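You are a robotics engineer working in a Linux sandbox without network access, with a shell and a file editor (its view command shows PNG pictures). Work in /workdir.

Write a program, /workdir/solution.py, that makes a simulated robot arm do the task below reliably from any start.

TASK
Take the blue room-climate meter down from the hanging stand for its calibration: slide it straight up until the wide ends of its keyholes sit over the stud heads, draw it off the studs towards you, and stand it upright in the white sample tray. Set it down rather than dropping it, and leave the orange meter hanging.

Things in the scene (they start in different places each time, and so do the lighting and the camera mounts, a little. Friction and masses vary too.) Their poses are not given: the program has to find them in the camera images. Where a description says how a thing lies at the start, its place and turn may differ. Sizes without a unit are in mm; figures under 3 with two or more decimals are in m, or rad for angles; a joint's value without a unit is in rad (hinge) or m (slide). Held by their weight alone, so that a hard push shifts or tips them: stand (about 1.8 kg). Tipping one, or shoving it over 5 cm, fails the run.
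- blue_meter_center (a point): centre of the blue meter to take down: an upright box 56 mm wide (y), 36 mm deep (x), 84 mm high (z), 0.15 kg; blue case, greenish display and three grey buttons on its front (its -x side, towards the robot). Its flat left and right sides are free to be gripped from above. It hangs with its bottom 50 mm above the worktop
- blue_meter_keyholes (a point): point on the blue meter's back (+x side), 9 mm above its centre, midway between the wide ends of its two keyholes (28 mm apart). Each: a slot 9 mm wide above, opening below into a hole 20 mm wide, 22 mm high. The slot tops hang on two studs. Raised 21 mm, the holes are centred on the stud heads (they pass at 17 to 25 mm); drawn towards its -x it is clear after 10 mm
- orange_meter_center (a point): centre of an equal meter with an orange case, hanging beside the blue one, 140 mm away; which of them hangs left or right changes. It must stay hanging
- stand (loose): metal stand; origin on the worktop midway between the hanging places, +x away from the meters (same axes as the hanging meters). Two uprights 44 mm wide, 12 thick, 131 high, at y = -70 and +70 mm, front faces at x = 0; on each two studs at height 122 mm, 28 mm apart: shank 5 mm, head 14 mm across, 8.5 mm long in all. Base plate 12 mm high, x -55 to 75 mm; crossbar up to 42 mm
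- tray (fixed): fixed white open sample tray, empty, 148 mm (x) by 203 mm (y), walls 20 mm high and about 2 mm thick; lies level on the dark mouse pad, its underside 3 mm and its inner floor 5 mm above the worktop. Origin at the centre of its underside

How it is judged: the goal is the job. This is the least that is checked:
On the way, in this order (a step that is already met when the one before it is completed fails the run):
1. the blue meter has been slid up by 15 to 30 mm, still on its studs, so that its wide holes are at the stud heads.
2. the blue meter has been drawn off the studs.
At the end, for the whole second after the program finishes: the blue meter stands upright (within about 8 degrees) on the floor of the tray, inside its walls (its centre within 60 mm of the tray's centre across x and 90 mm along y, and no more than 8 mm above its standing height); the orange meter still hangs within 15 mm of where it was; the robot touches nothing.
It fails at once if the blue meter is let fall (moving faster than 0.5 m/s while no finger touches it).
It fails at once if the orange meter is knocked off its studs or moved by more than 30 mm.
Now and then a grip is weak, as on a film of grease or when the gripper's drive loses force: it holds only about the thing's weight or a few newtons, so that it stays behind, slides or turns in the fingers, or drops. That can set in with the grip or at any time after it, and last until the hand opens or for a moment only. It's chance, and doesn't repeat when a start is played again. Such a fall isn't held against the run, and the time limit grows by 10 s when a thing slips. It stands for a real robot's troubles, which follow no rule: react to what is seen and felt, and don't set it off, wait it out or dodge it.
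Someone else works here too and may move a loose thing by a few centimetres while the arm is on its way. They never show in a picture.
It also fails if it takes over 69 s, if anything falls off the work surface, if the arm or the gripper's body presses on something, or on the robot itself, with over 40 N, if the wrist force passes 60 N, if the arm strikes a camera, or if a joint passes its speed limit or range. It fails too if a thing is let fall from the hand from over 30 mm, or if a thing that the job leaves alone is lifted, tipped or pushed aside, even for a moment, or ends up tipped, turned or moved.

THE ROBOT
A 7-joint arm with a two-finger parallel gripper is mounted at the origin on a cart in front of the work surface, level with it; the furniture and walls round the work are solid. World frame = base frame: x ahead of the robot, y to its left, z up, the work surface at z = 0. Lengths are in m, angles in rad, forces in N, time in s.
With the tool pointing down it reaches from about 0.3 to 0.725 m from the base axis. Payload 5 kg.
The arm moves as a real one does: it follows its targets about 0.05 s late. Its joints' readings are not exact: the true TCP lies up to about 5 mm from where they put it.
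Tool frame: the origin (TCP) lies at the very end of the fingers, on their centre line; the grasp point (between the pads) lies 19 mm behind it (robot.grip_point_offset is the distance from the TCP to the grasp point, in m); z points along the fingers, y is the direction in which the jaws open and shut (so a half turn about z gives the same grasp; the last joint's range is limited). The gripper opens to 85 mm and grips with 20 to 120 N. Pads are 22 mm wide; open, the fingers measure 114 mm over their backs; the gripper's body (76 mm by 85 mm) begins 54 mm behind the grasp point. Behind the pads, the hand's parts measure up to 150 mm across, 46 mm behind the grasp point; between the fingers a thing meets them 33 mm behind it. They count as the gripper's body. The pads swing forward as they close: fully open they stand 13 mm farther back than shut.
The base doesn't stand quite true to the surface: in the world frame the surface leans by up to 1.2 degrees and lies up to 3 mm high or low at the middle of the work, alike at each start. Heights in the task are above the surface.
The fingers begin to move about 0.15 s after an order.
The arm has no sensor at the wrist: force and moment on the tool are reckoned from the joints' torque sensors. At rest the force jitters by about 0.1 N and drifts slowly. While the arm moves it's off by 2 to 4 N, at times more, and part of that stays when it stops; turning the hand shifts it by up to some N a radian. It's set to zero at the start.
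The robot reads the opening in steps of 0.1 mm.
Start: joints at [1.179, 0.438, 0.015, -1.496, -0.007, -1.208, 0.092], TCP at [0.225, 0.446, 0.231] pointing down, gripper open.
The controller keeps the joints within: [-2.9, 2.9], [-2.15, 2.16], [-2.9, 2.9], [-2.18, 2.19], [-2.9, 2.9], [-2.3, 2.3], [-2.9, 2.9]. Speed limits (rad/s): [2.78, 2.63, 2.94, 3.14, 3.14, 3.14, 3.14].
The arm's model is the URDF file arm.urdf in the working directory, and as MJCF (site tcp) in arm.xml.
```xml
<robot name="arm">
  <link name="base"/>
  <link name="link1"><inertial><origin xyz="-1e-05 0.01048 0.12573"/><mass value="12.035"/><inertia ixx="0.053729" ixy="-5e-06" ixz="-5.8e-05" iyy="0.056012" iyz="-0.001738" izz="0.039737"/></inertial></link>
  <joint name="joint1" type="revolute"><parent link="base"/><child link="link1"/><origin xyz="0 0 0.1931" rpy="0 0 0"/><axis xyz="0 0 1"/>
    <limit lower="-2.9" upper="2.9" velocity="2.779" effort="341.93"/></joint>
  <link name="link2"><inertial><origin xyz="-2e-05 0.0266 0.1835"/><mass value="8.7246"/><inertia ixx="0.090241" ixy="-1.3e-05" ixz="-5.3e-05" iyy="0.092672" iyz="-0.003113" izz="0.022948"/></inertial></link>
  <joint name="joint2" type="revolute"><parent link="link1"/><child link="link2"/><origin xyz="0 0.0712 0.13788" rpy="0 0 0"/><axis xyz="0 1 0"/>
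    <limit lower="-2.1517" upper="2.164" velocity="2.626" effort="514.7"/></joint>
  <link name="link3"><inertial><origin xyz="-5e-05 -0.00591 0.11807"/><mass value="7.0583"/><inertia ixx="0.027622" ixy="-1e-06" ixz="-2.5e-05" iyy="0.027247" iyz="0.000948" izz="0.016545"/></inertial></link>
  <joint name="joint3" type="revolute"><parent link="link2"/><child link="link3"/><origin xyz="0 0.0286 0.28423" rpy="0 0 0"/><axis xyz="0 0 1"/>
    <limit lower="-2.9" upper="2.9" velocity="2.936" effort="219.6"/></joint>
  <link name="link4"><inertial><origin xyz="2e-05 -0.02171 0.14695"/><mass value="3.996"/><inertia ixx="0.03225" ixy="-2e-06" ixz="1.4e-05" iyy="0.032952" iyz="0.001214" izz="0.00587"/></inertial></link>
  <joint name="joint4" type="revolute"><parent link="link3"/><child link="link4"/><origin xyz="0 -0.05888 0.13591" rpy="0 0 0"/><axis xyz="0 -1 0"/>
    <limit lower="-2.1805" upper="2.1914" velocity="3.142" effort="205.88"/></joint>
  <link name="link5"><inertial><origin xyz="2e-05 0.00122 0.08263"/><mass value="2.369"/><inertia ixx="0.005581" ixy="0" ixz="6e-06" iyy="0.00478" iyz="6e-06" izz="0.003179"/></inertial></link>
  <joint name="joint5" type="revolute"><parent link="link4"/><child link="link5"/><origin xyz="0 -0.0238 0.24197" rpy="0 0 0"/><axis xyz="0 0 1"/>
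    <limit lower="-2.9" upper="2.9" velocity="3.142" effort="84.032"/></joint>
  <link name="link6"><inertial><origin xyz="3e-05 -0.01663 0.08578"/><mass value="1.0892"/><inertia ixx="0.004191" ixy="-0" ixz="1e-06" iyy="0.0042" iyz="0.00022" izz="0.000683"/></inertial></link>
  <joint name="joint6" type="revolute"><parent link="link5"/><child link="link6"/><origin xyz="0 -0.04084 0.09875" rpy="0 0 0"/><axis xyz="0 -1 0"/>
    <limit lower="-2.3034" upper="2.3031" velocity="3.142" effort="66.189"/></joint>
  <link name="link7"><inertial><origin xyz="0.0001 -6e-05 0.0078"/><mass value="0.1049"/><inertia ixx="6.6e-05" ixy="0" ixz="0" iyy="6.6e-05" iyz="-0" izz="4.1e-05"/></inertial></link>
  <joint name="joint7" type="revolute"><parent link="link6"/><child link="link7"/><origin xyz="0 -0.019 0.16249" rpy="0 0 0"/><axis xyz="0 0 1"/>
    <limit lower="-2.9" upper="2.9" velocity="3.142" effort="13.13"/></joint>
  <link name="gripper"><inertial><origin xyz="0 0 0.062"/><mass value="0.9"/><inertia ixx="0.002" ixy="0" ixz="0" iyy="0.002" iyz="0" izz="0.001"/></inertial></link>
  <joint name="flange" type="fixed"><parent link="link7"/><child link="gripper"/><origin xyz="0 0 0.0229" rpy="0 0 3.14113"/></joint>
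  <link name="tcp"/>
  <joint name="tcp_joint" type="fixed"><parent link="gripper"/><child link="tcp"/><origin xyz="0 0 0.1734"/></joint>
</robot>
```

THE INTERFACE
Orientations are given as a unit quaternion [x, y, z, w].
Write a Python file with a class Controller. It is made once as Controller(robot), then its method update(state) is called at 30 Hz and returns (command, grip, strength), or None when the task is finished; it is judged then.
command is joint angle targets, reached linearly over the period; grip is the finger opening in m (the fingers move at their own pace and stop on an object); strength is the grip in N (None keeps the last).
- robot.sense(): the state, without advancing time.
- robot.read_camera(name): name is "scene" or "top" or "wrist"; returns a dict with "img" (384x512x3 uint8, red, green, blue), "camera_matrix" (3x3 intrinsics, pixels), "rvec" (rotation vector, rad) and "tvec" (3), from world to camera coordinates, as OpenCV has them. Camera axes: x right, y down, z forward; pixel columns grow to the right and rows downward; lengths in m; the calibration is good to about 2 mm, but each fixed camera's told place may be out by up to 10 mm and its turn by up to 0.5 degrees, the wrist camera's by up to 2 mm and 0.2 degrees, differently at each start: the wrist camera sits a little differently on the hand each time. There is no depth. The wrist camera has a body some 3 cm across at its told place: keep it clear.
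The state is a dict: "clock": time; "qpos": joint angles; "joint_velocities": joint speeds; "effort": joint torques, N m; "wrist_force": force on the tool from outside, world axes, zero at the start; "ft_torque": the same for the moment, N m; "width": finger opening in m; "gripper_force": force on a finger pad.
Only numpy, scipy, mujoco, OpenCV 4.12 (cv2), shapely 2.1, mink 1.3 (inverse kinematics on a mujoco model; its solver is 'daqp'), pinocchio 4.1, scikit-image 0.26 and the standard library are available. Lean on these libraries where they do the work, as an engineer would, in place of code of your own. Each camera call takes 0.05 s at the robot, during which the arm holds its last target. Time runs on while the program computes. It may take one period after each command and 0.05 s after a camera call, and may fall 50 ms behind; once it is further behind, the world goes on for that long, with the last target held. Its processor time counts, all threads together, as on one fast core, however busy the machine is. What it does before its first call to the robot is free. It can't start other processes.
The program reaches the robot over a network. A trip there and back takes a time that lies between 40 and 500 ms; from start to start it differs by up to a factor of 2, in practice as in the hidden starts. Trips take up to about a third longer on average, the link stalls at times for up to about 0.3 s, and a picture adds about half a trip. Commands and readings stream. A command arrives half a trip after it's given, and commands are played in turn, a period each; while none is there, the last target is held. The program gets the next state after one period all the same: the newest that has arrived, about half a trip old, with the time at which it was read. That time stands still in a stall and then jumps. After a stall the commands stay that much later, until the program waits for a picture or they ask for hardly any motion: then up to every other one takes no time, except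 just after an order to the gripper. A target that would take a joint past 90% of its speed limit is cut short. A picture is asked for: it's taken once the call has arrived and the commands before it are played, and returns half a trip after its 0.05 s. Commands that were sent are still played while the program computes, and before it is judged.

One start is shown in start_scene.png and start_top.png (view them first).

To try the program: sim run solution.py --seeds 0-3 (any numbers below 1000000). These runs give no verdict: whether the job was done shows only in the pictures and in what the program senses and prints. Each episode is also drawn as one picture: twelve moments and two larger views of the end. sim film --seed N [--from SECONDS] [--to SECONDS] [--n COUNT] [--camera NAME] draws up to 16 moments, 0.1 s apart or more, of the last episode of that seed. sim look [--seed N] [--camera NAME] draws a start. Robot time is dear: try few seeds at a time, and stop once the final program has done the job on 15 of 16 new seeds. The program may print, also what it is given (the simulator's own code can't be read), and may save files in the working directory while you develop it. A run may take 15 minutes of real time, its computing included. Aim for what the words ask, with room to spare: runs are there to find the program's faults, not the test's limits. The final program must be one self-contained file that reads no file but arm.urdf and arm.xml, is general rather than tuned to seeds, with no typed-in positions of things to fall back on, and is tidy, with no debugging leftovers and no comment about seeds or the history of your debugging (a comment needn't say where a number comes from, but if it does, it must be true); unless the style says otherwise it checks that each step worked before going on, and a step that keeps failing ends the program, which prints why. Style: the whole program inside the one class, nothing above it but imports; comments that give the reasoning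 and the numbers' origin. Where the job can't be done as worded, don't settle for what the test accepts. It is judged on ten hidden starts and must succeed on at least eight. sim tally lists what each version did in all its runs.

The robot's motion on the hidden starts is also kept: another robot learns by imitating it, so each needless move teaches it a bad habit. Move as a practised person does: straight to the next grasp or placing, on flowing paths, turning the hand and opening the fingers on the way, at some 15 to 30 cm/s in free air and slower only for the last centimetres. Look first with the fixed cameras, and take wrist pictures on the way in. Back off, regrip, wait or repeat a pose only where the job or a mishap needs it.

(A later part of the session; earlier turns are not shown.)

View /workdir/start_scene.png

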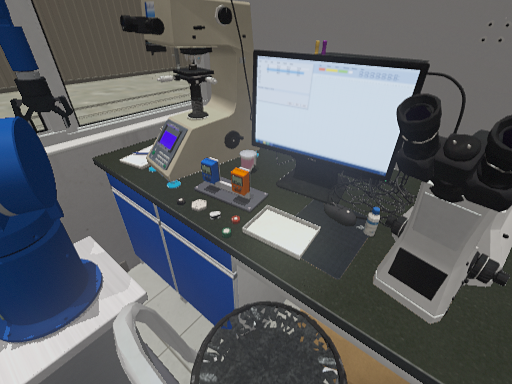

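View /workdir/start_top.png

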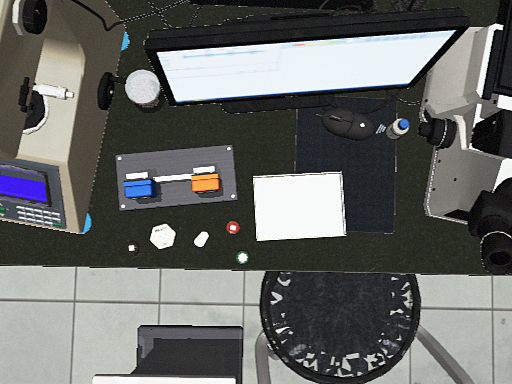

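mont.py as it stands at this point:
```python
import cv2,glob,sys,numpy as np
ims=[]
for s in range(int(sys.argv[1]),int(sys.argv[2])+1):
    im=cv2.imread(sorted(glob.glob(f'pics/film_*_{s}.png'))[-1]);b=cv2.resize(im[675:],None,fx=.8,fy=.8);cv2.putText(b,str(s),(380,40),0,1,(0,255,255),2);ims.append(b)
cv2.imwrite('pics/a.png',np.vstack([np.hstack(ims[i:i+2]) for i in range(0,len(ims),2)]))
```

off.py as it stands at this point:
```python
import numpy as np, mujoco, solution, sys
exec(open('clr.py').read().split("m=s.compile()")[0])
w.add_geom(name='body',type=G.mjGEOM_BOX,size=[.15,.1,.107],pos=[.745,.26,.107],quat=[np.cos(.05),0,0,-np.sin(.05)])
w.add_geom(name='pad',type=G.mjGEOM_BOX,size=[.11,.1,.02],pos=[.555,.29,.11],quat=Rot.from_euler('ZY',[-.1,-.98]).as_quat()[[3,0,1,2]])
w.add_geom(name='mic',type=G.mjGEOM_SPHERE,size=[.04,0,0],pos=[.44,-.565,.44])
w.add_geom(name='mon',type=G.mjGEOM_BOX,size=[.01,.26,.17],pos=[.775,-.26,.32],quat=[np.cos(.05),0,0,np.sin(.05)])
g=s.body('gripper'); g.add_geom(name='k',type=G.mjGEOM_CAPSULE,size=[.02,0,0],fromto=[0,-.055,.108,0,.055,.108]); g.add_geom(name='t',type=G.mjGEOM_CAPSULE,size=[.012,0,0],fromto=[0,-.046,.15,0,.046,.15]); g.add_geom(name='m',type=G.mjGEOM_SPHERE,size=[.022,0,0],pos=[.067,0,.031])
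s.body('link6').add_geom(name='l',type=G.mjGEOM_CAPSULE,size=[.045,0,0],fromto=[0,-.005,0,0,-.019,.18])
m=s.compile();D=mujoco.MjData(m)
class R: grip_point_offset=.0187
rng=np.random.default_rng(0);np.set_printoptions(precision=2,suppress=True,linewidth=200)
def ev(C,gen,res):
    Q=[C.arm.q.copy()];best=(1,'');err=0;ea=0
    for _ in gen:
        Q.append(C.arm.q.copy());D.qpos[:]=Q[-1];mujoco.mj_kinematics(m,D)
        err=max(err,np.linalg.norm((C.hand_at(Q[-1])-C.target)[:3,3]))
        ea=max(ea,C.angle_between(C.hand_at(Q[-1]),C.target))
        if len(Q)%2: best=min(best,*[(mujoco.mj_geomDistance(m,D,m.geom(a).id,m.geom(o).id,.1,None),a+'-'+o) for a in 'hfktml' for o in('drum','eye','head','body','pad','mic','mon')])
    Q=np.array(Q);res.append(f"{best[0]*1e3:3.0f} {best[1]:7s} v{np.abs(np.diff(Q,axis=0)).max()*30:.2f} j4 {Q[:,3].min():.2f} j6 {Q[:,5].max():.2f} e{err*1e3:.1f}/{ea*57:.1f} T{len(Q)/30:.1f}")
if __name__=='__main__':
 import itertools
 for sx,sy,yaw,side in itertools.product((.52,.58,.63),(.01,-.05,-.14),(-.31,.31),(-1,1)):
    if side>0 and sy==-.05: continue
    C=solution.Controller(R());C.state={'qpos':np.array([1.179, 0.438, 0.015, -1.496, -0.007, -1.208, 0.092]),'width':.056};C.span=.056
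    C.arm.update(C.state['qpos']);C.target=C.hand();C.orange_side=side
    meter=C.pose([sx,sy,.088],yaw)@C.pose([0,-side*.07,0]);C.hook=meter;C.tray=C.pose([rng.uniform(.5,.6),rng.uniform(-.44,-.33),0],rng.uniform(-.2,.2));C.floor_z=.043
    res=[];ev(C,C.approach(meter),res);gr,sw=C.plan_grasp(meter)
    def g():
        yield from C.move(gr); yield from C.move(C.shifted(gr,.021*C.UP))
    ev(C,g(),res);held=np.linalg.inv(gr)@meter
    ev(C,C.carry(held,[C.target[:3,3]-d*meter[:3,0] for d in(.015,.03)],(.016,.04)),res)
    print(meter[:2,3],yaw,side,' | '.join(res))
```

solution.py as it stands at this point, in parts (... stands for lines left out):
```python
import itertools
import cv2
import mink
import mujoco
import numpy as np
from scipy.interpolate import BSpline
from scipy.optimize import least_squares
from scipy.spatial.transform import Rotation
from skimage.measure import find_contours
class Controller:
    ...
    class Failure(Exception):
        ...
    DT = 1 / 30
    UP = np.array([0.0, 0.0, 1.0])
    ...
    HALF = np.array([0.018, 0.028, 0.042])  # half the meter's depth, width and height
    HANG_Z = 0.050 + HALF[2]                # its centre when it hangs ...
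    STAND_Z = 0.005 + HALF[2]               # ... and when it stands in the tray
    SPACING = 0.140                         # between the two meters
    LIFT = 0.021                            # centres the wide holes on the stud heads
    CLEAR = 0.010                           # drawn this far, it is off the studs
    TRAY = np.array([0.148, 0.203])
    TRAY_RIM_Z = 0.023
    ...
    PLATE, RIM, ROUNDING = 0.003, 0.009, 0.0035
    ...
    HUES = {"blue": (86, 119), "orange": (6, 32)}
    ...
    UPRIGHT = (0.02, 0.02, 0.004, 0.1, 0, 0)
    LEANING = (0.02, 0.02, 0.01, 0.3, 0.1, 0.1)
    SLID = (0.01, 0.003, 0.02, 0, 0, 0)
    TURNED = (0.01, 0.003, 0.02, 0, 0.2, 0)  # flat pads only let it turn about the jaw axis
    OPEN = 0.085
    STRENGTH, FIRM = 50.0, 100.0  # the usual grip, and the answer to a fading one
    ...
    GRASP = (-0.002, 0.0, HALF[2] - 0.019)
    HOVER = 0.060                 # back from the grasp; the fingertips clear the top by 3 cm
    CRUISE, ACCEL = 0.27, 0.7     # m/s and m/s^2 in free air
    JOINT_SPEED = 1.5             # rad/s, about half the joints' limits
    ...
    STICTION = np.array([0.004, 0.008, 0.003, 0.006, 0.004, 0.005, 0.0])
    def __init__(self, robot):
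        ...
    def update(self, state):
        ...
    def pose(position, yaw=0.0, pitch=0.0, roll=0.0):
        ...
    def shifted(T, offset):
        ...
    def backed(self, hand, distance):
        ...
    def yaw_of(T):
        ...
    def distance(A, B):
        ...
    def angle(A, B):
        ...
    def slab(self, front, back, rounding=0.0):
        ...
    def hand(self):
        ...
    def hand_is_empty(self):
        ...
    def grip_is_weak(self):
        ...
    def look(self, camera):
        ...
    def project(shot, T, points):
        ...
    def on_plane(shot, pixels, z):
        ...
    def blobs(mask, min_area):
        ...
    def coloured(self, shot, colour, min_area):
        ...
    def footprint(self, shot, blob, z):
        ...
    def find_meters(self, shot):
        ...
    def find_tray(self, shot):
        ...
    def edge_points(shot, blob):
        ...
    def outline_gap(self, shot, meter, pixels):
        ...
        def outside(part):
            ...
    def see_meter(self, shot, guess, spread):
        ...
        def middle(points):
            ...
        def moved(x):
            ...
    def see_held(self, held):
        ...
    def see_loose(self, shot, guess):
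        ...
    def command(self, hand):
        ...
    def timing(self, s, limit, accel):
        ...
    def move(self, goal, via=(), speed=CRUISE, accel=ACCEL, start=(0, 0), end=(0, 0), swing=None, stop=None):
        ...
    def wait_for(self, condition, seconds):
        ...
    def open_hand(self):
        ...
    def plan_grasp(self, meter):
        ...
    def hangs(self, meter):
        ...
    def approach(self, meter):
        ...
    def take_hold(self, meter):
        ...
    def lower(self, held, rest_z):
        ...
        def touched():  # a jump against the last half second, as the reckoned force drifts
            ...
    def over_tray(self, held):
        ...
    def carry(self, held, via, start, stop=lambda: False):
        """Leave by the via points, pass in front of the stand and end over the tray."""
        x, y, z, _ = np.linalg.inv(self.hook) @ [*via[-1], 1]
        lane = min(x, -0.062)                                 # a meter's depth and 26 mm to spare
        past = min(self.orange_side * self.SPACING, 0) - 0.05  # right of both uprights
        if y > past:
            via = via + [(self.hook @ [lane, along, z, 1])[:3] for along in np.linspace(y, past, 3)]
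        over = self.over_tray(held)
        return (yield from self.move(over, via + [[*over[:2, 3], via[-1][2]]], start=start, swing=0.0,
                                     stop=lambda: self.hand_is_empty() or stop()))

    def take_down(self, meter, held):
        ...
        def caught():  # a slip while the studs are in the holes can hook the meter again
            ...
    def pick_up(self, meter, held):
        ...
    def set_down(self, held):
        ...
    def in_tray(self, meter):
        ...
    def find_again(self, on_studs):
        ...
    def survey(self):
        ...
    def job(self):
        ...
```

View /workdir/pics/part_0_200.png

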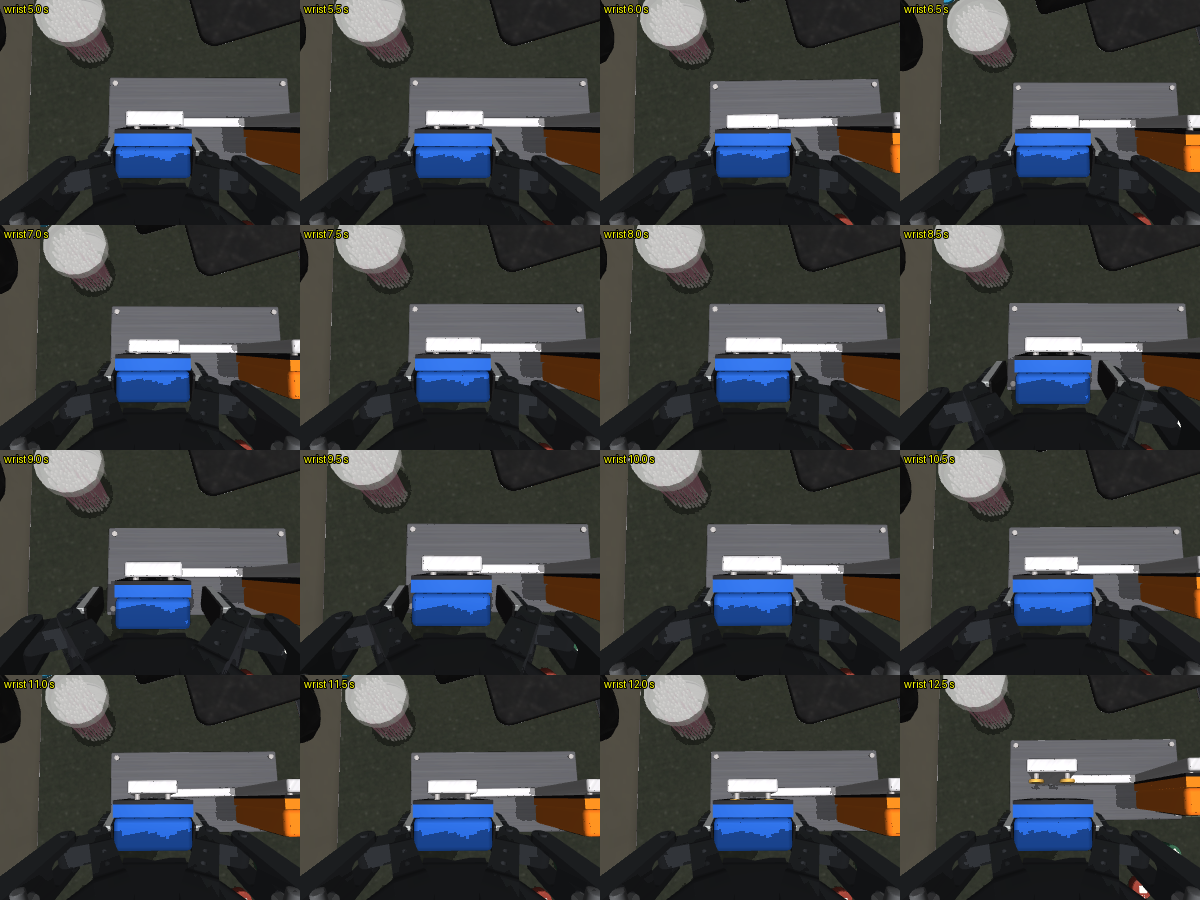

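```bash
cd /workdir; cat > v2.py <<'E'
import solution,numpy as np,pickle,cv2
np.set_printoptions(precision=1,suppress=True)
class R: grip_point_offset=.0187
C=solution.Controller(R())
for f in ('1799221973_657','1799221973_919','1799221973_446','1799221973_330','1799221986_991','1799221989_135','1799221989_238','1799221999_625'):
    S,L=pickle.load(open(f'd/r{f}.pkl','rb'))
    for s in S: s['rgb']=s['rgb'].astype(np.float32)
    m,side=C.find_meters(S[0]);m=C.see_loose(S[1],m);o=m@C.pose([0,side*.14,0])
    inv=np.linalg.inv(o);best=9
    for l in L[S[3]['i']:]:
        C.state=l[0];p=(inv@C.hand())[:3,3];d=np.hypot(max(abs(p[0])-.036,0),max(abs(p[1])-.056,0));best=min(best,d)
    print(f,side,'closest to orange mm',round(best*1e3),'peakF carry',np.ptp([l[0]['wrist_force'] for l in L[S[3]['i']+5:S[4]['i']]],axis=0))
S,L=pickle.load(open('d/r1799221989_135.pkl','rb'))
a=np.hstack([S[0]['rgb'][130:260,100:380],S[-1]['rgb'][130:260,100:380]])
S,L=pickle.load(open('d/r1799221973_446.pkl','rb'))
for s in S[1:]:
    s['rgb']=s['rgb'].astype(np.float32);m=C.see_meter(s,C.pose([.551,-.184,.09],-.28),C.SLID);print(round(s['t'],1),None if m is None else m[:3,3]*1e3)
cv2.imwrite('pics/a.png',cv2.resize(a[...,::-1],None,fx=3,fy=3))
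E
python v2.py; for s in 3 10 11 12 13 14 15 16; do ls pics/film_*_$s.png | tail -2 | tr '\n' ' '; done
```

View /workdir/pics/a.png

```text
1799221973_657 -1.0 closest to orange mm 25 peakF carry [6.5 2.4 2.8]
1799221973_919 -1.0 closest to orange mm 23 peakF carry [5.8 2.5 3.6]
1799221973_446 1.0 closest to orange mm 80 peakF carry [ 9.6  4.8 26.3]
1799221973_330 1.0 closest to orange mm 82 peakF carry [2.9 2.3 1.7]
1799221986_991 -1.0 closest to orange mm 18 peakF carry [4.5 3.7 1.8]
1799221989_135 -1.0 closest to orange mm 0 peakF carry [7.5 4.  3.5]
1799221989_238 1.0 closest to orange mm 85 peakF carry [5.8 2.9 2.3]
1799221999_625 1.0 closest to orange mm 81 peakF carry [4.1 3.  2.5]
3.4 [ 550.9 -183.9   85.8]
5.2 [ 549.3 -185.8   84.9]
6.2 [ 551.9 -184.1  106. ]
9.3 [ 553.2 -183.2   85.7]
9.3 [ 553.2 -183.2   85.5]
11.4 [ 552.1 -185.1   85.5]
12.4 [ 552.  -185.   107.2]
14.8 None
18.1 None
pics/film_22_3.png pics/film_30_3.png pics/film_30_10.png pics/film_30_11.png pics/film_30_12.png pics/film_30_13.png pics/film_30_14.png pics/film_30_15.png pics/film_30_16.png
```

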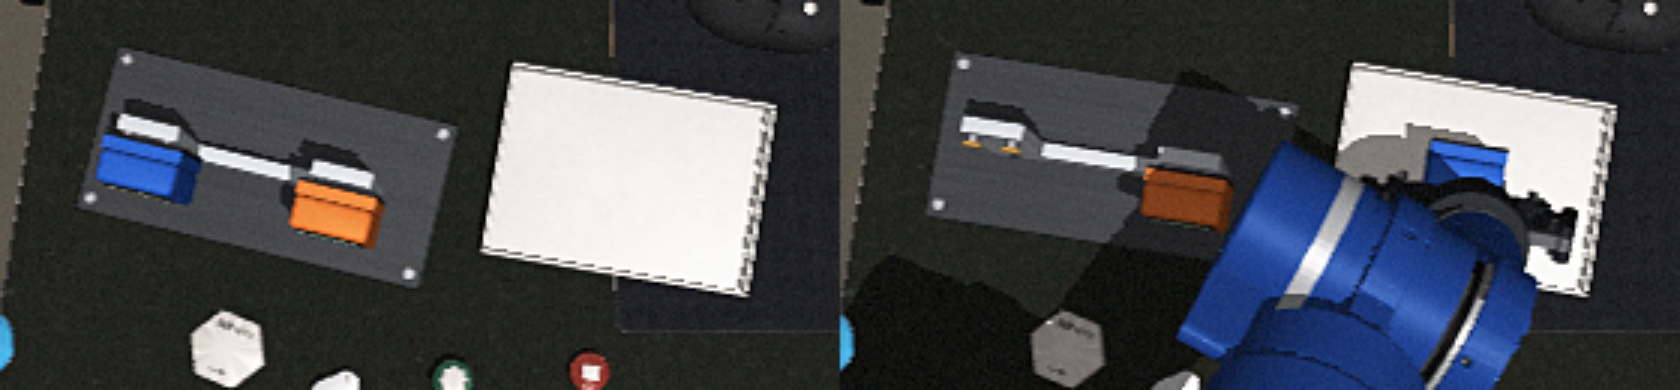

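```bash
cd /workdir; cat > off3.py <<'E'
import solution,numpy as np,itertools
from shapely import box,affinity,unary_union
class R: grip_point_offset=.0187
def P(T,g): return affinity.affine_transform(g,[T[0,0],T[0,1],T[1,0],T[1,1],T[0,3],T[1,3]])
body=box(-.018,-.028,.018,.028);car=unary_union([body,box(-.02,-.046,.02,.046)]);res=[]
for sx,sy,yaw,side,tx,ty,tyaw in itertools.product((.5,.57,.64),(0,-.07,-.14),(-.32,0,.32),(-1,1),(.48,.55,.62),(-.27,-.34,-.44),(-.2,.2)):
    C=solution.Controller(R()) if not res else C
    st=C.pose([sx,sy,.088],yaw);tr=C.pose([tx,ty,0],tyaw)
    if P(st,box(-.034,-.125,.096,.125)).intersects(P(tr,box(-.074,-.1,.074,.1))): continue
    m=st@C.pose([0,-side*.07,0]);C.hook,C.tray,C.orange_side,C.rest_z=m,tr,side,.043;C.state={'width':.056};C.stalled=False
    g,C.swing=C.plan_grasp(m);held=np.linalg.inv(g)@m;C.target=C.shifted(g,.021*C.UP);C.command=lambda h:setattr(C,'target',h)
    obs=unary_union([P(st@C.pose([0,side*.07,0]),box(-.02,-.028,.033,.028)),]);up=P(m,box(.012,-.022,.033,.022));d=9;d2=9;n=0
    for _ in C.carry(held,[C.target[:3,3]-k*m[:3,0] for k in(.015,.03)],(.016,.04)):
        T=C.target@held;n+=1;d=min(d,P(T,car).distance(obs))
        if C.distance(T,m)>.05: d2=min(d2,P(T,car).distance(up))
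    res.append((round(d*1e3),round(d2*1e3),n,sx,sy,yaw,side,tx,ty,tyaw))
res.sort();print(len(res),res[:4],'under 15:',sum(r[0]<15 for r in res),'upright min',min(r[1] for r in res),'mean ticks',np.mean([r[2] for r in res]))
E
python off3.py; python - <<'E'
s=open('solution.py').read()
old=s[s.index("        lane = min(x, -0.062)"):s.index("        over = self.over_tray(held)\n        return (yield")]
s=s.replace(old,'''        lane = min(x, -0.062)  # a meter's depth and 26 mm to spare
        past = min(self.orange_side * self.SPACING, 0) - 0.05  # right of both uprights
        if y > past:
            # A spline leaves a line one control point early, so the lane runs on by one more.
            stops = (y, (y + past) / 2, past, past - 0.035)
            via = via + [(self.hook @ [lane, along, z, 1])[:3] for along in stops]
''')
open('solution.py','w').write(s)
E
python off3.py; sed -i 's/C.hand_at(Q\[-1\])/(setattr(C,"state",{"qpos":Q[-1],"width":.056}) or C.hand())/g; s/C.floor_z=/C.rest_z=/; s/C.approach(meter)/appr(C,meter)/' off.py; python - <<'E'
s=open('off.py').read()
s=s.replace("if __name__","def appr(C,meter):\n    C.look=lambda n:None;C.see_loose=lambda s,g:g\n    yield from C.approach(meter)\nif __name__")
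open('off.py','w').write(s)
E
python off.py | cut -c1-200
```

```text
704 [(0, 38, 74, 0.5, -0.14, 0.32, -1, 0.55, -0.44, -0.2), (0, 38, 74, 0.57, -0.14, 0.32, -1, 0.62, -0.44, -0.2), (0, 38, 76, 0.5, -0.14, -0.32, -1, 0.48, -0.44, 0.2), (0, 38, 76, 0.5, -0.14, 0, -1, 0.55, -0.44, 0.2)] under 15: 223 upright min 0 mean ticks 73.45880681818181
704 [(2, 38, 92, 0.5, -0.14, -0.32, -1, 0.62, -0.44, -0.2), (3, 38, 92, 0.5, -0.07, -0.32, -1, 0.62, -0.34, -0.2), (3, 38, 92, 0.5, 0, -0.32, -1, 0.62, -0.27, -0.2), (4, 38, 92, 0.5, -0.07, -0.32, -1, 0.62, -0.34, 0.2)] under 15: 222 upright min 20 mean ticks 75.21164772727273
Traceback (most recent call last):
  File "/workdir/off.py", line 30, in <module>
    res=[];ev(C,appr(C,meter),res);gr,sw=C.plan_grasp(meter)
           ~~^^^^^^^^^^^^^^^^^^^^^
  File "/workdir/off.py", line 17, in ev
    ea=max(ea,C.angle_between((setattr(C,"state",{"qpos":Q[-1],"width":.056}) or C.hand()),C.target))
              ^^^^^^^^^^^^^^^
AttributeError: 'Controller' object has no attribute 'angle_between'
```

```bash
cd /workdir; sed -i 's/angle_between/angle/' off.py; cp solution.py keep.py
for v in "0.070 0.05" "0.070 0.07" "0.075 0.07"; do set -- $v; sed "s/min(x, -0.062)/min(x, -$1)/; s/SPACING, 0) - 0.05 /SPACING, 0) - $2 /" keep.py > solution.py; echo $v; python off3.py; done
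```

```text
0.070 0.05
704 [(6, 41, 93, 0.5, -0.07, -0.32, -1, 0.62, -0.34, -0.2), (6, 41, 93, 0.5, -0.07, -0.32, -1, 0.62, -0.34, 0.2), (6, 41, 93, 0.5, 0, -0.32, -1, 0.62, -0.27, -0.2), (6, 41, 93, 0.5, 0, -0.32, -1, 0.62, -0.27, 0.2)] under 15: 52 upright min 22 mean ticks 76.2159090909091
0.070 0.07
704 [(13, 40, 74, 0.5, -0.14, 0.32, -1, 0.48, -0.44, -0.2), (13, 40, 74, 0.5, -0.07, 0.32, -1, 0.48, -0.34, -0.2), (13, 40, 74, 0.5, 0, 0.32, -1, 0.48, -0.27, -0.2), (13, 40, 74, 0.57, -0.14, 0.32, -1, 0.55, -0.44, -0.2)] under 15: 25 upright min 37 mean ticks 76.625
0.075 0.07
704 [(17, 41, 78, 0.57, -0.14, 0.32, -1, 0.48, -0.34, -0.2), (17, 41, 78, 0.57, -0.07, 0.32, -1, 0.48, -0.27, -0.2), (17, 41, 78, 0.64, -0.14, 0.32, -1, 0.55, -0.34, -0.2), (17, 41, 78, 0.64, -0.07, 0.32, -1, 0.55, -0.27, -0.2)] under 15: 0 upright min 37 mean ticks 77.28693181818181
```

```bash
cd /workdir; cp keep.py solution.py; python - <<'E'
s=open('solution.py').read()
old=s[s.index("        lane = min(x, -0.062)"):s.index("        if y > past:")]
s=s.replace(old,'''        # A lane in front of the stand, and how far right it has to be kept. In front of the
        # orange meter it leaves about 2 cm to the fingers and the turning meter.
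        lane, past = (-0.075, -self.SPACING - 0.07) if self.orange_side < 0 else (-0.06, -0.03)
''').replace("[lane, along, z, 1]","[min(x, lane), along, z, 1]")
open('solution.py','w').write(s)
E
python off3.py; python off.py | awk -F'|' '{print $1 "|" $3}'
```

```text
704 [(17, 41, 78, 0.57, -0.14, 0.32, -1, 0.48, -0.34, -0.2), (17, 41, 78, 0.57, -0.07, 0.32, -1, 0.48, -0.27, -0.2), (17, 41, 78, 0.64, -0.14, 0.32, -1, 0.55, -0.34, -0.2), (17, 41, 78, 0.64, -0.07, 0.32, -1, 0.55, -0.27, -0.2)] under 15: 0 upright min 5 mean ticks 76.12073863636364
[0.54 0.08] -0.31 -1  37 h-drum  v0.86 j4 -2.03 j6 -0.77 e0.0/0.0 T2.4 |  38 k-body  v1.38 j4 -2.16 j6 -0.48 e0.3/0.2 T3.3
[ 0.5  -0.06] -0.31 1  70 h-drum  v0.84 j4 -2.04 j6 -0.83 e0.0/0.0 T2.7 |  89 h-drum  v1.16 j4 -2.06 j6 -0.64 e0.0/0.0 T2.5
[0.5  0.08] 0.31 -1  43 h-drum  v0.96 j4 -2.00 j6 -0.82 e0.0/0.0 T2.4 |  61 h-drum  v0.87 j4 -2.10 j6 -0.64 e0.0/0.0 T2.9
[ 0.54 -0.06] 0.31 1  77 h-drum  v0.89 j4 -2.04 j6 -0.82 e0.0/0.0 T2.9 | 100 f-body  v0.89 j4 -1.90 j6 -0.67 e0.0/0.0 T2.4
[0.54 0.02] -0.31 -1  59 h-drum  v0.89 j4 -2.07 j6 -0.74 e0.0/0.0 T2.6 |  81 h-drum  v1.39 j4 -2.16 j6 -0.49 e0.2/0.1 T3.2
[0.5  0.02] 0.31 -1  47 h-drum  v0.98 j4 -2.03 j6 -0.82 e0.0/0.0 T2.5 |  66 h-drum  v0.75 j4 -2.09 j6 -0.65 e0.0/0.0 T2.6
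[ 0.54 -0.07] -0.31 -1  66 h-drum  v0.80 j4 -2.03 j6 -0.82 e0.0/0.0 T2.9 |  90 h-head  v1.05 j4 -2.00 j6 -0.61 e0.1/0.0 T2.9
[ 0.5  -0.21] -0.31 1 100 f-body  v0.79 j4 -2.06 j6 -0.89 e0.0/0.0 T3.2 | 100 f-body  v0.98 j4 -1.83 j6 -0.72 e0.1/0.0 T2.1
[ 0.5  -0.07] 0.31 -1  86 h-drum  v0.87 j4 -2.03 j6 -0.85 e0.0/0.0 T2.8 | 100 f-body  v1.10 j4 -1.96 j6 -0.69 e0.1/0.0 T2.5
[ 0.54 -0.21] 0.31 1 100 f-body  v0.81 j4 -2.03 j6 -0.93 e0.0/0.0 T3.3 |  90 h-mon   v1.14 j4 -1.60 j6 -0.86 e0.1/0.0 T2.0
[0.6  0.08] -0.31 -1  15 k-body  v0.89 j4 -2.07 j6 -0.67 e0.0/0.0 T2.6 |  14 k-body  v1.50 j4 -2.16 j6 -0.31 e0.7/0.5 T3.2
[ 0.56 -0.06] -0.31 1  56 h-drum  v0.81 j4 -2.04 j6 -0.79 e0.0/0.0 T2.9 |  77 h-drum  v1.10 j4 -1.96 j6 -0.60 e0.0/0.0 T2.7
[0.56 0.08] 0.31 -1  42 h-drum  v0.95 j4 -2.05 j6 -0.67 e0.0/0.0 T2.5 |  51 k-pad   v0.68 j4 -2.06 j6 -0.51 e0.0/0.0 T2.8
[ 0.6  -0.06] 0.31 1  73 h-drum  v0.88 j4 -2.04 j6 -0.78 e0.0/0.0 T3.0 |  87 m-mon   v0.48 j4 -1.78 j6 -0.65 e0.0/0.0 T2.5
[0.6  0.02] -0.31 -1  68 h-drum  v0.83 j4 -2.12 j6 -0.62 e0.0/0.0 T2.7 |  72 k-body  v1.50 j4 -2.16 j6 -0.33 e0.8/0.7 T3.0
[0.56 0.02] 0.31 -1  51 h-drum  v0.98 j4 -2.08 j6 -0.68 e0.0/0.0 T2.7 |  63 h-drum  v0.83 j4 -2.04 j6 -0.52 e0.0/0.0 T2.8
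[ 0.6  -0.07] -0.31 -1  52 h-drum  v0.77 j4 -2.03 j6 -0.80 e0.0/0.0 T3.0 |  72 h-head  v1.38 j4 -1.88 j6 -0.60 e0.1/0.0 T2.6
[ 0.56 -0.21] -0.31 1 100 h-drum  v0.77 j4 -2.03 j6 -0.92 e0.0/0.0 T3.4 | 100 f-body  v0.80 j4 -1.65 j6 -0.81 e0.0/0.0 T2.0
[ 0.56 -0.07] 0.31 -1  78 h-drum  v0.86 j4 -2.03 j6 -0.85 e0.0/0.0 T2.9 |  98 l-mic   v0.82 j4 -1.83 j6 -0.70 e0.0/0.0 T2.5
[ 0.6  -0.21] 0.31 1  90 m-mon   v0.87 j4 -2.00 j6 -0.95 e0.0/0.0 T3.5 |  85 m-mon   v0.79 j4 -1.39 j6 -0.95 e0.0/0.0 T2.0
[0.65 0.08] -0.31 -1   9 k-body  v0.97 j4 -2.06 j6 -0.65 e0.0/0.0 T2.7 |   5 k-body  v1.50 j4 -2.16 j6 -0.25 e0.3/0.2 T3.1
[ 0.61 -0.06] -0.31 1  45 h-drum  v0.78 j4 -2.05 j6 -0.75 e0.0/0.0 T3.0 |  62 h-head  v1.34 j4 -1.88 j6 -0.57 e0.1/0.0 T2.7
[0.61 0.08] 0.31 -1  44 h-drum  v0.94 j4 -2.08 j6 -0.54 e0.0/0.0 T2.6 |  33 k-body  v0.78 j4 -2.02 j6 -0.39 e0.0/0.0 T2.9
[ 0.65 -0.06] 0.31 1  61 m-mon   v0.87 j4 -2.04 j6 -0.74 e0.0/0.0 T3.1 |  45 m-mon   v0.45 j4 -1.67 j6 -0.64 e0.0/0.0 T2.5
[0.65 0.02] -0.31 -1  58 h-drum  v0.83 j4 -2.11 j6 -0.60 e0.0/0.0 T2.9 |  55 m-mon   v1.50 j4 -2.16 j6 -0.27 e0.5/0.5 T2.7
[0.61 0.02] 0.31 -1  61 h-drum  v0.98 j4 -2.11 j6 -0.56 e0.0/0.0 T2.8 |  69 h-drum  v0.71 j4 -1.99 j6 -0.42 e0.0/0.0 T2.7
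[ 0.65 -0.07] -0.31 -1  43 h-drum  v0.75 j4 -2.03 j6 -0.76 e0.0/0.0 T3.1 |  43 m-mon   v1.34 j4 -1.79 j6 -0.58 e0.1/0.0 T2.7
[ 0.61 -0.21] -0.31 1  86 m-mon   v0.86 j4 -2.00 j6 -0.94 e0.0/0.0 T3.5 |  81 m-mon   v1.03 j4 -1.48 j6 -0.89 e0.0/0.0 T2.1
[ 0.61 -0.07] 0.31 -1  73 h-drum  v0.85 j4 -2.02 j6 -0.82 e0.0/0.0 T3.1 |  79 m-mon   v0.81 j4 -1.71 j6 -0.70 e0.0/0.0 T2.6
[ 0.65 -0.21] 0.31 1  64 m-mon   v0.90 j4 -2.03 j6 -0.87 e0.0/0.0 T3.6 |  51 m-mon   v0.53 j4 -1.32 j6 -0.89 e0.0/0.0 T2.0
```

```bash
cd /workdir; sed -i 's/else (-0.06, -0.03)/else (-0.06, -0.06)/' solution.py; python off3.py; sim run solution.py --seeds 14,300-307 | grep -v -e printed -e drawn; sim tally solution.py | tail -1; python mont.py 300 307
```

View /workdir/pics/a.png

```text
704 [(17, 41, 78, 0.57, -0.14, 0.32, -1, 0.48, -0.34, -0.2), (17, 41, 78, 0.57, -0.07, 0.32, -1, 0.48, -0.27, -0.2), (17, 41, 78, 0.64, -0.14, 0.32, -1, 0.55, -0.34, -0.2), (17, 41, 78, 0.64, -0.07, 0.32, -1, 0.55, -0.27, -0.2)] under 15: 0 upright min 27 mean ticks 76.10795454545455
seed 14: ran (13.24 s)
  peaks (forces smoothed over 0.04 s; joint_speed as a share of its limit): {'wrist_N': 16.33, 'joint_speed': 0.47}
    The blue meter stands in the tray.
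seed 300: ran (13.12 s)
  peaks (forces smoothed over 0.04 s; joint_speed as a share of its limit): {'wrist_N': 14.16, 'joint_speed': 0.37}
    The blue meter stands in the tray.
seed 301: ran (16.61 s)
  peaks (forces smoothed over 0.04 s; joint_speed as a share of its limit): {'wrist_N': 22.95, 'joint_speed': 0.35}
    The meter did not come up as it should; hanging it back.
    The blue meter stands in the tray.
seed 302: ran (13.55 s)
  peaks (forces smoothed over 0.04 s; joint_speed as a share of its limit): {'wrist_N': 14.7, 'joint_speed': 0.28}
    The blue meter stands in the tray.
seed 303: ran (13.99 s)
  peaks (forces smoothed over 0.04 s; joint_speed as a share of its limit): {'wrist_N': 18.99, 'joint_speed': 0.27}
    The blue meter stands in the tray.
seed 304: ran (14.92 s)
  peaks (forces smoothed over 0.04 s; joint_speed as a share of its limit): {'wrist_N': 33.28, 'joint_speed': 0.27}
    The blue meter stands in the tray.
seed 305: ran (13.29 s)
  peaks (forces smoothed over 0.04 s; joint_speed as a share of its limit): {'wrist_N': 19.52, 'joint_speed': 0.28}
    The blue meter stands in the tray.
seed 306: ran (14.17 s)
  peaks (forces smoothed over 0.04 s; joint_speed as a share of its limit): {'wrist_N': 6.29, 'joint_speed': 0.28}
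    The blue meter stands in the tray.
seed 307: ran (13.98 s)
  peaks (forces smoothed over 0.04 s; joint_speed as a share of its limit): {'wrist_N': 23.44, 'joint_speed': 0.3}
    The blue meter stands in the tray.
9 run
version 15, solution.py as it stands: 9 runs, on seeds 14,300-307; peak wrist force 33 N, highest fall 0 mm, largest shift of a thing to be left alone 2 mm
```

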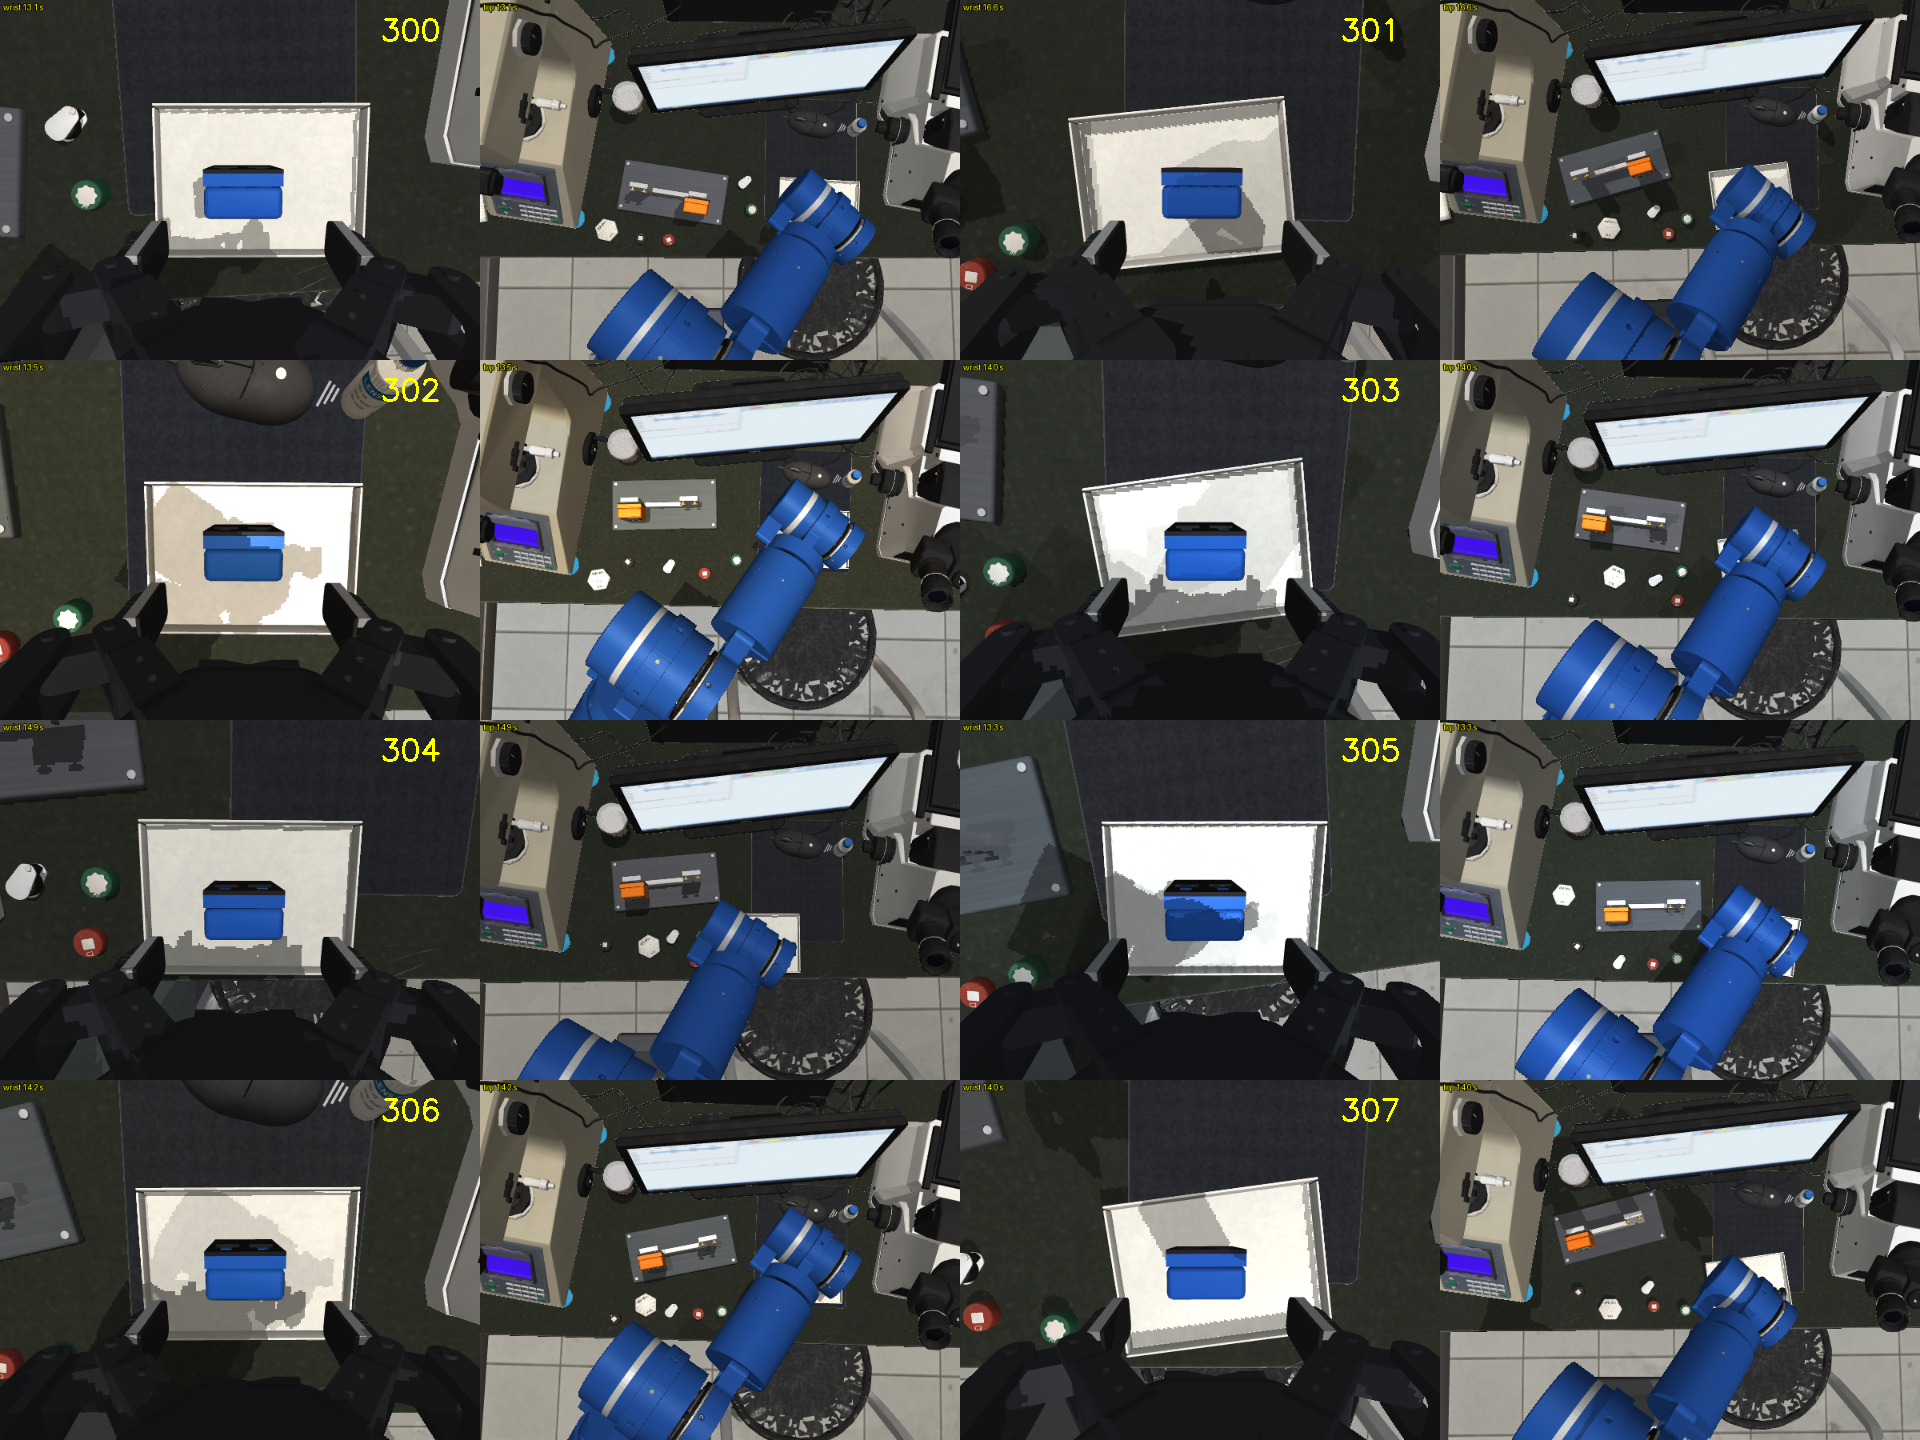

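```bash
cd /workdir; sim run solution.py --seeds 308-315 | grep -v -e printed -e drawn; sim tally solution.py | tail -1; python mont.py 308 315
```

View /workdir/pics/a.png

```text
seed 308: ran (14.62 s)
  peaks (forces smoothed over 0.04 s; joint_speed as a share of its limit): {'wrist_N': 29.81, 'joint_speed': 0.45}
    The grip is weak.
    The blue meter stands in the tray.
seed 309: ran (14.17 s)
  peaks (forces smoothed over 0.04 s; joint_speed as a share of its limit): {'wrist_N': 16.95, 'joint_speed': 0.37}
    The blue meter stands in the tray.
seed 310: ran (13.72 s)
  peaks (forces smoothed over 0.04 s; joint_speed as a share of its limit): {'wrist_N': 14.03, 'joint_speed': 0.28}
    The blue meter stands in the tray.
seed 311: ran (13.32 s)
  peaks (forces smoothed over 0.04 s; joint_speed as a share of its limit): {'wrist_N': 14.64, 'joint_speed': 0.32}
    The blue meter stands in the tray.
seed 312: ran (13.62 s)
  peaks (forces smoothed over 0.04 s; joint_speed as a share of its limit): {'wrist_N': 16.62, 'joint_speed': 0.3}
    The blue meter stands in the tray.
seed 313: ran (13.72 s)
  peaks (forces smoothed over 0.04 s; joint_speed as a share of its limit): {'wrist_N': 25.43, 'joint_speed': 0.47}
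    The blue meter stands in the tray.
seed 314: ran (13.62 s)
  peaks (forces smoothed over 0.04 s; joint_speed as a share of its limit): {'wrist_N': 29.2, 'joint_speed': 0.42}
    The blue meter stands in the tray.
seed 315: ran (13.56 s)
  peaks (forces smoothed over 0.04 s; joint_speed as a share of its limit): {'wrist_N': 20.23, 'joint_speed': 0.43}
    The blue meter stands in the tray.
8 run
version 15, solution.py as it stands: 17 runs, on seeds 14,300-315; peak wrist force 33 N, highest fall 0 mm, largest shift of a thing to be left alone 2 mm
```

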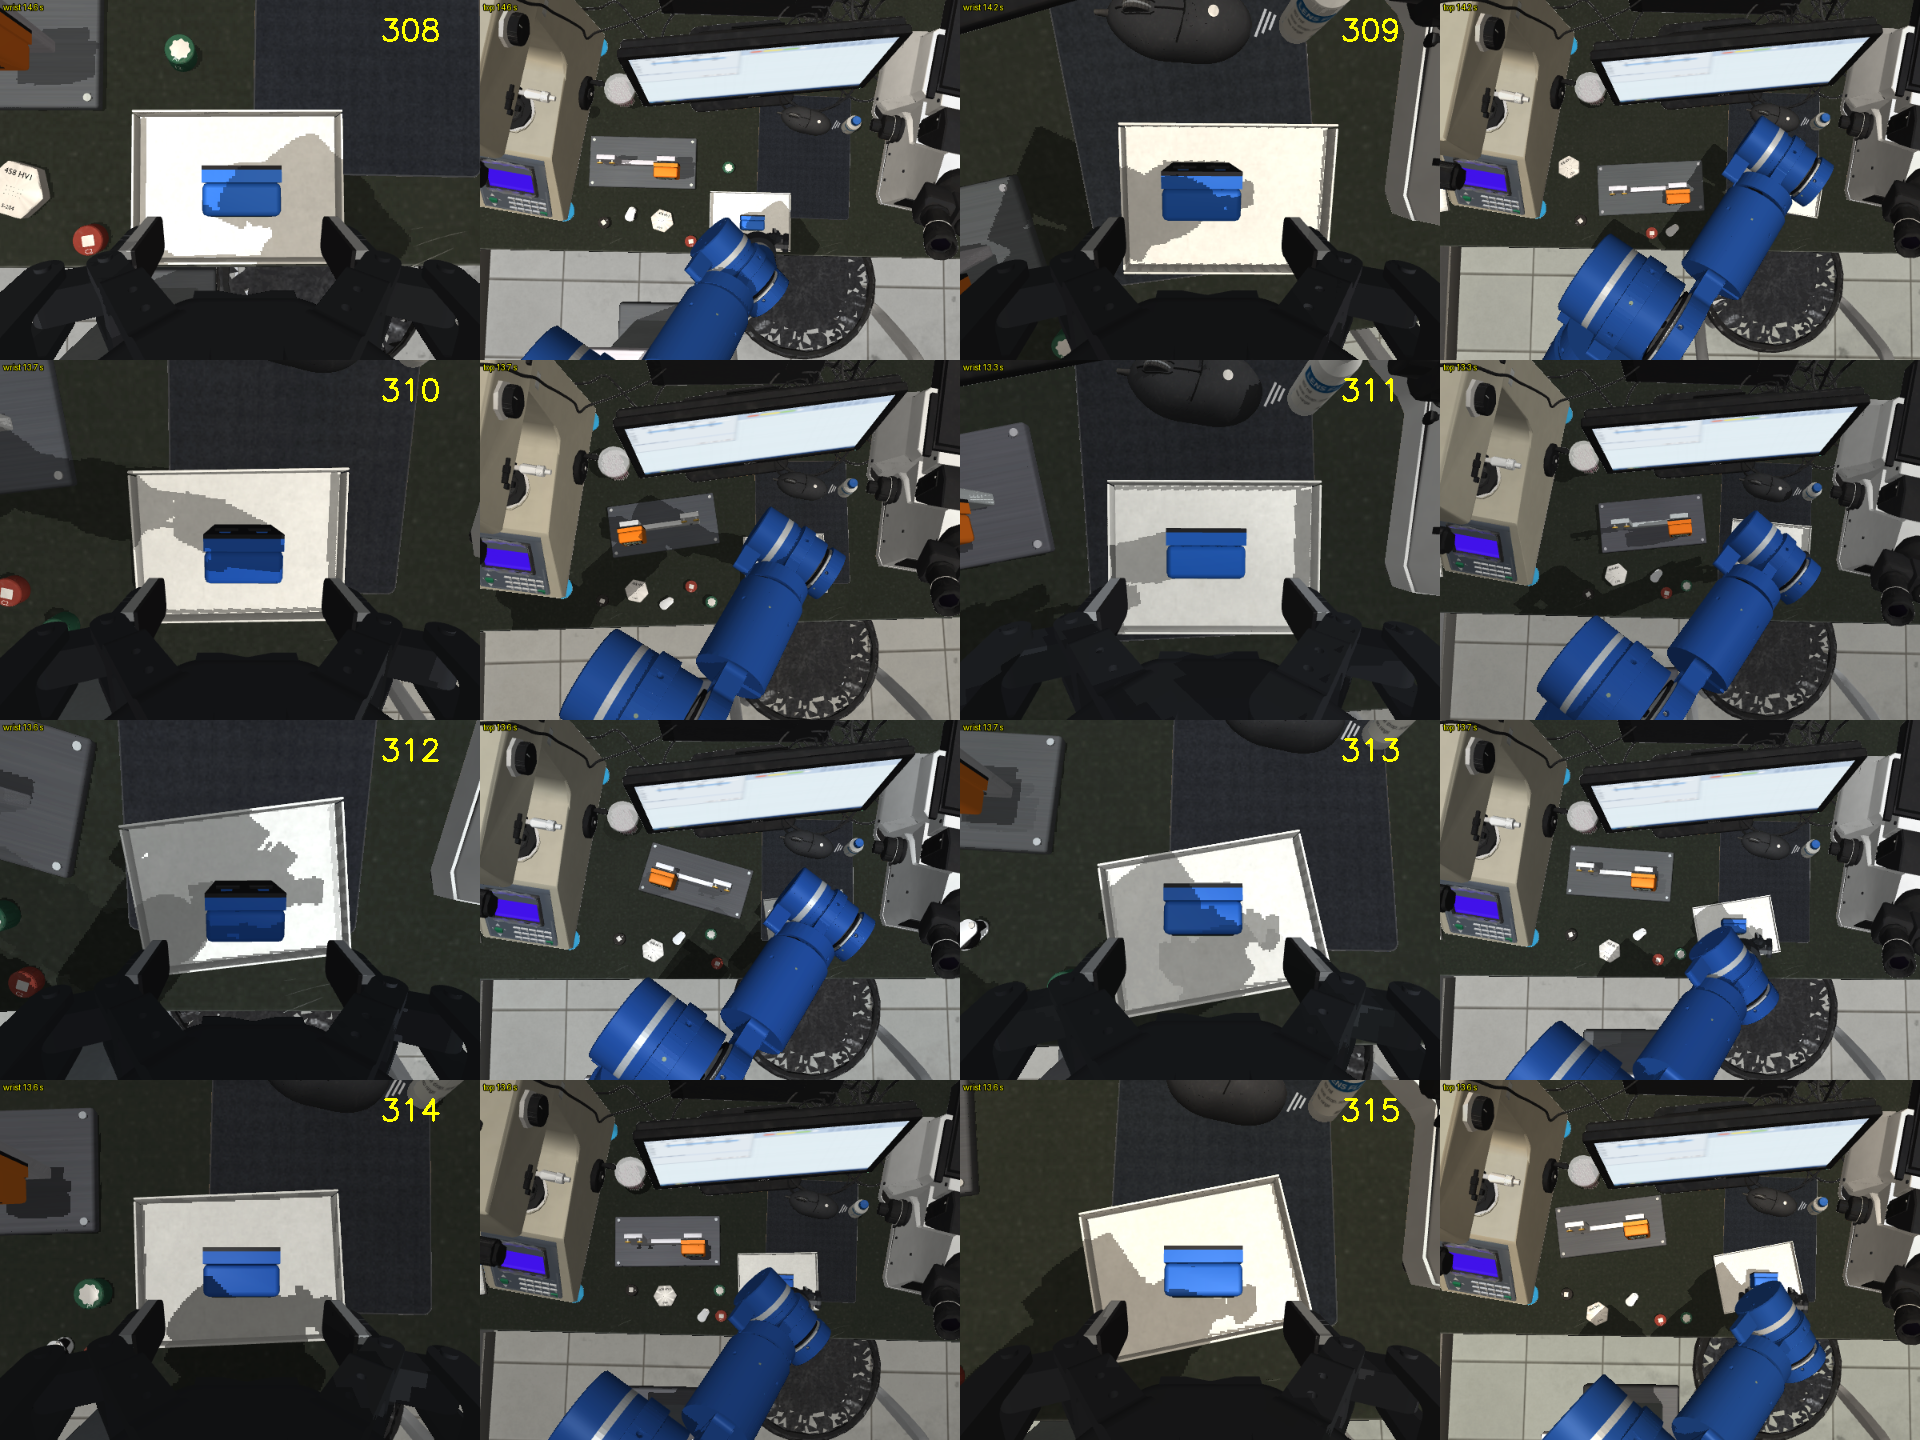

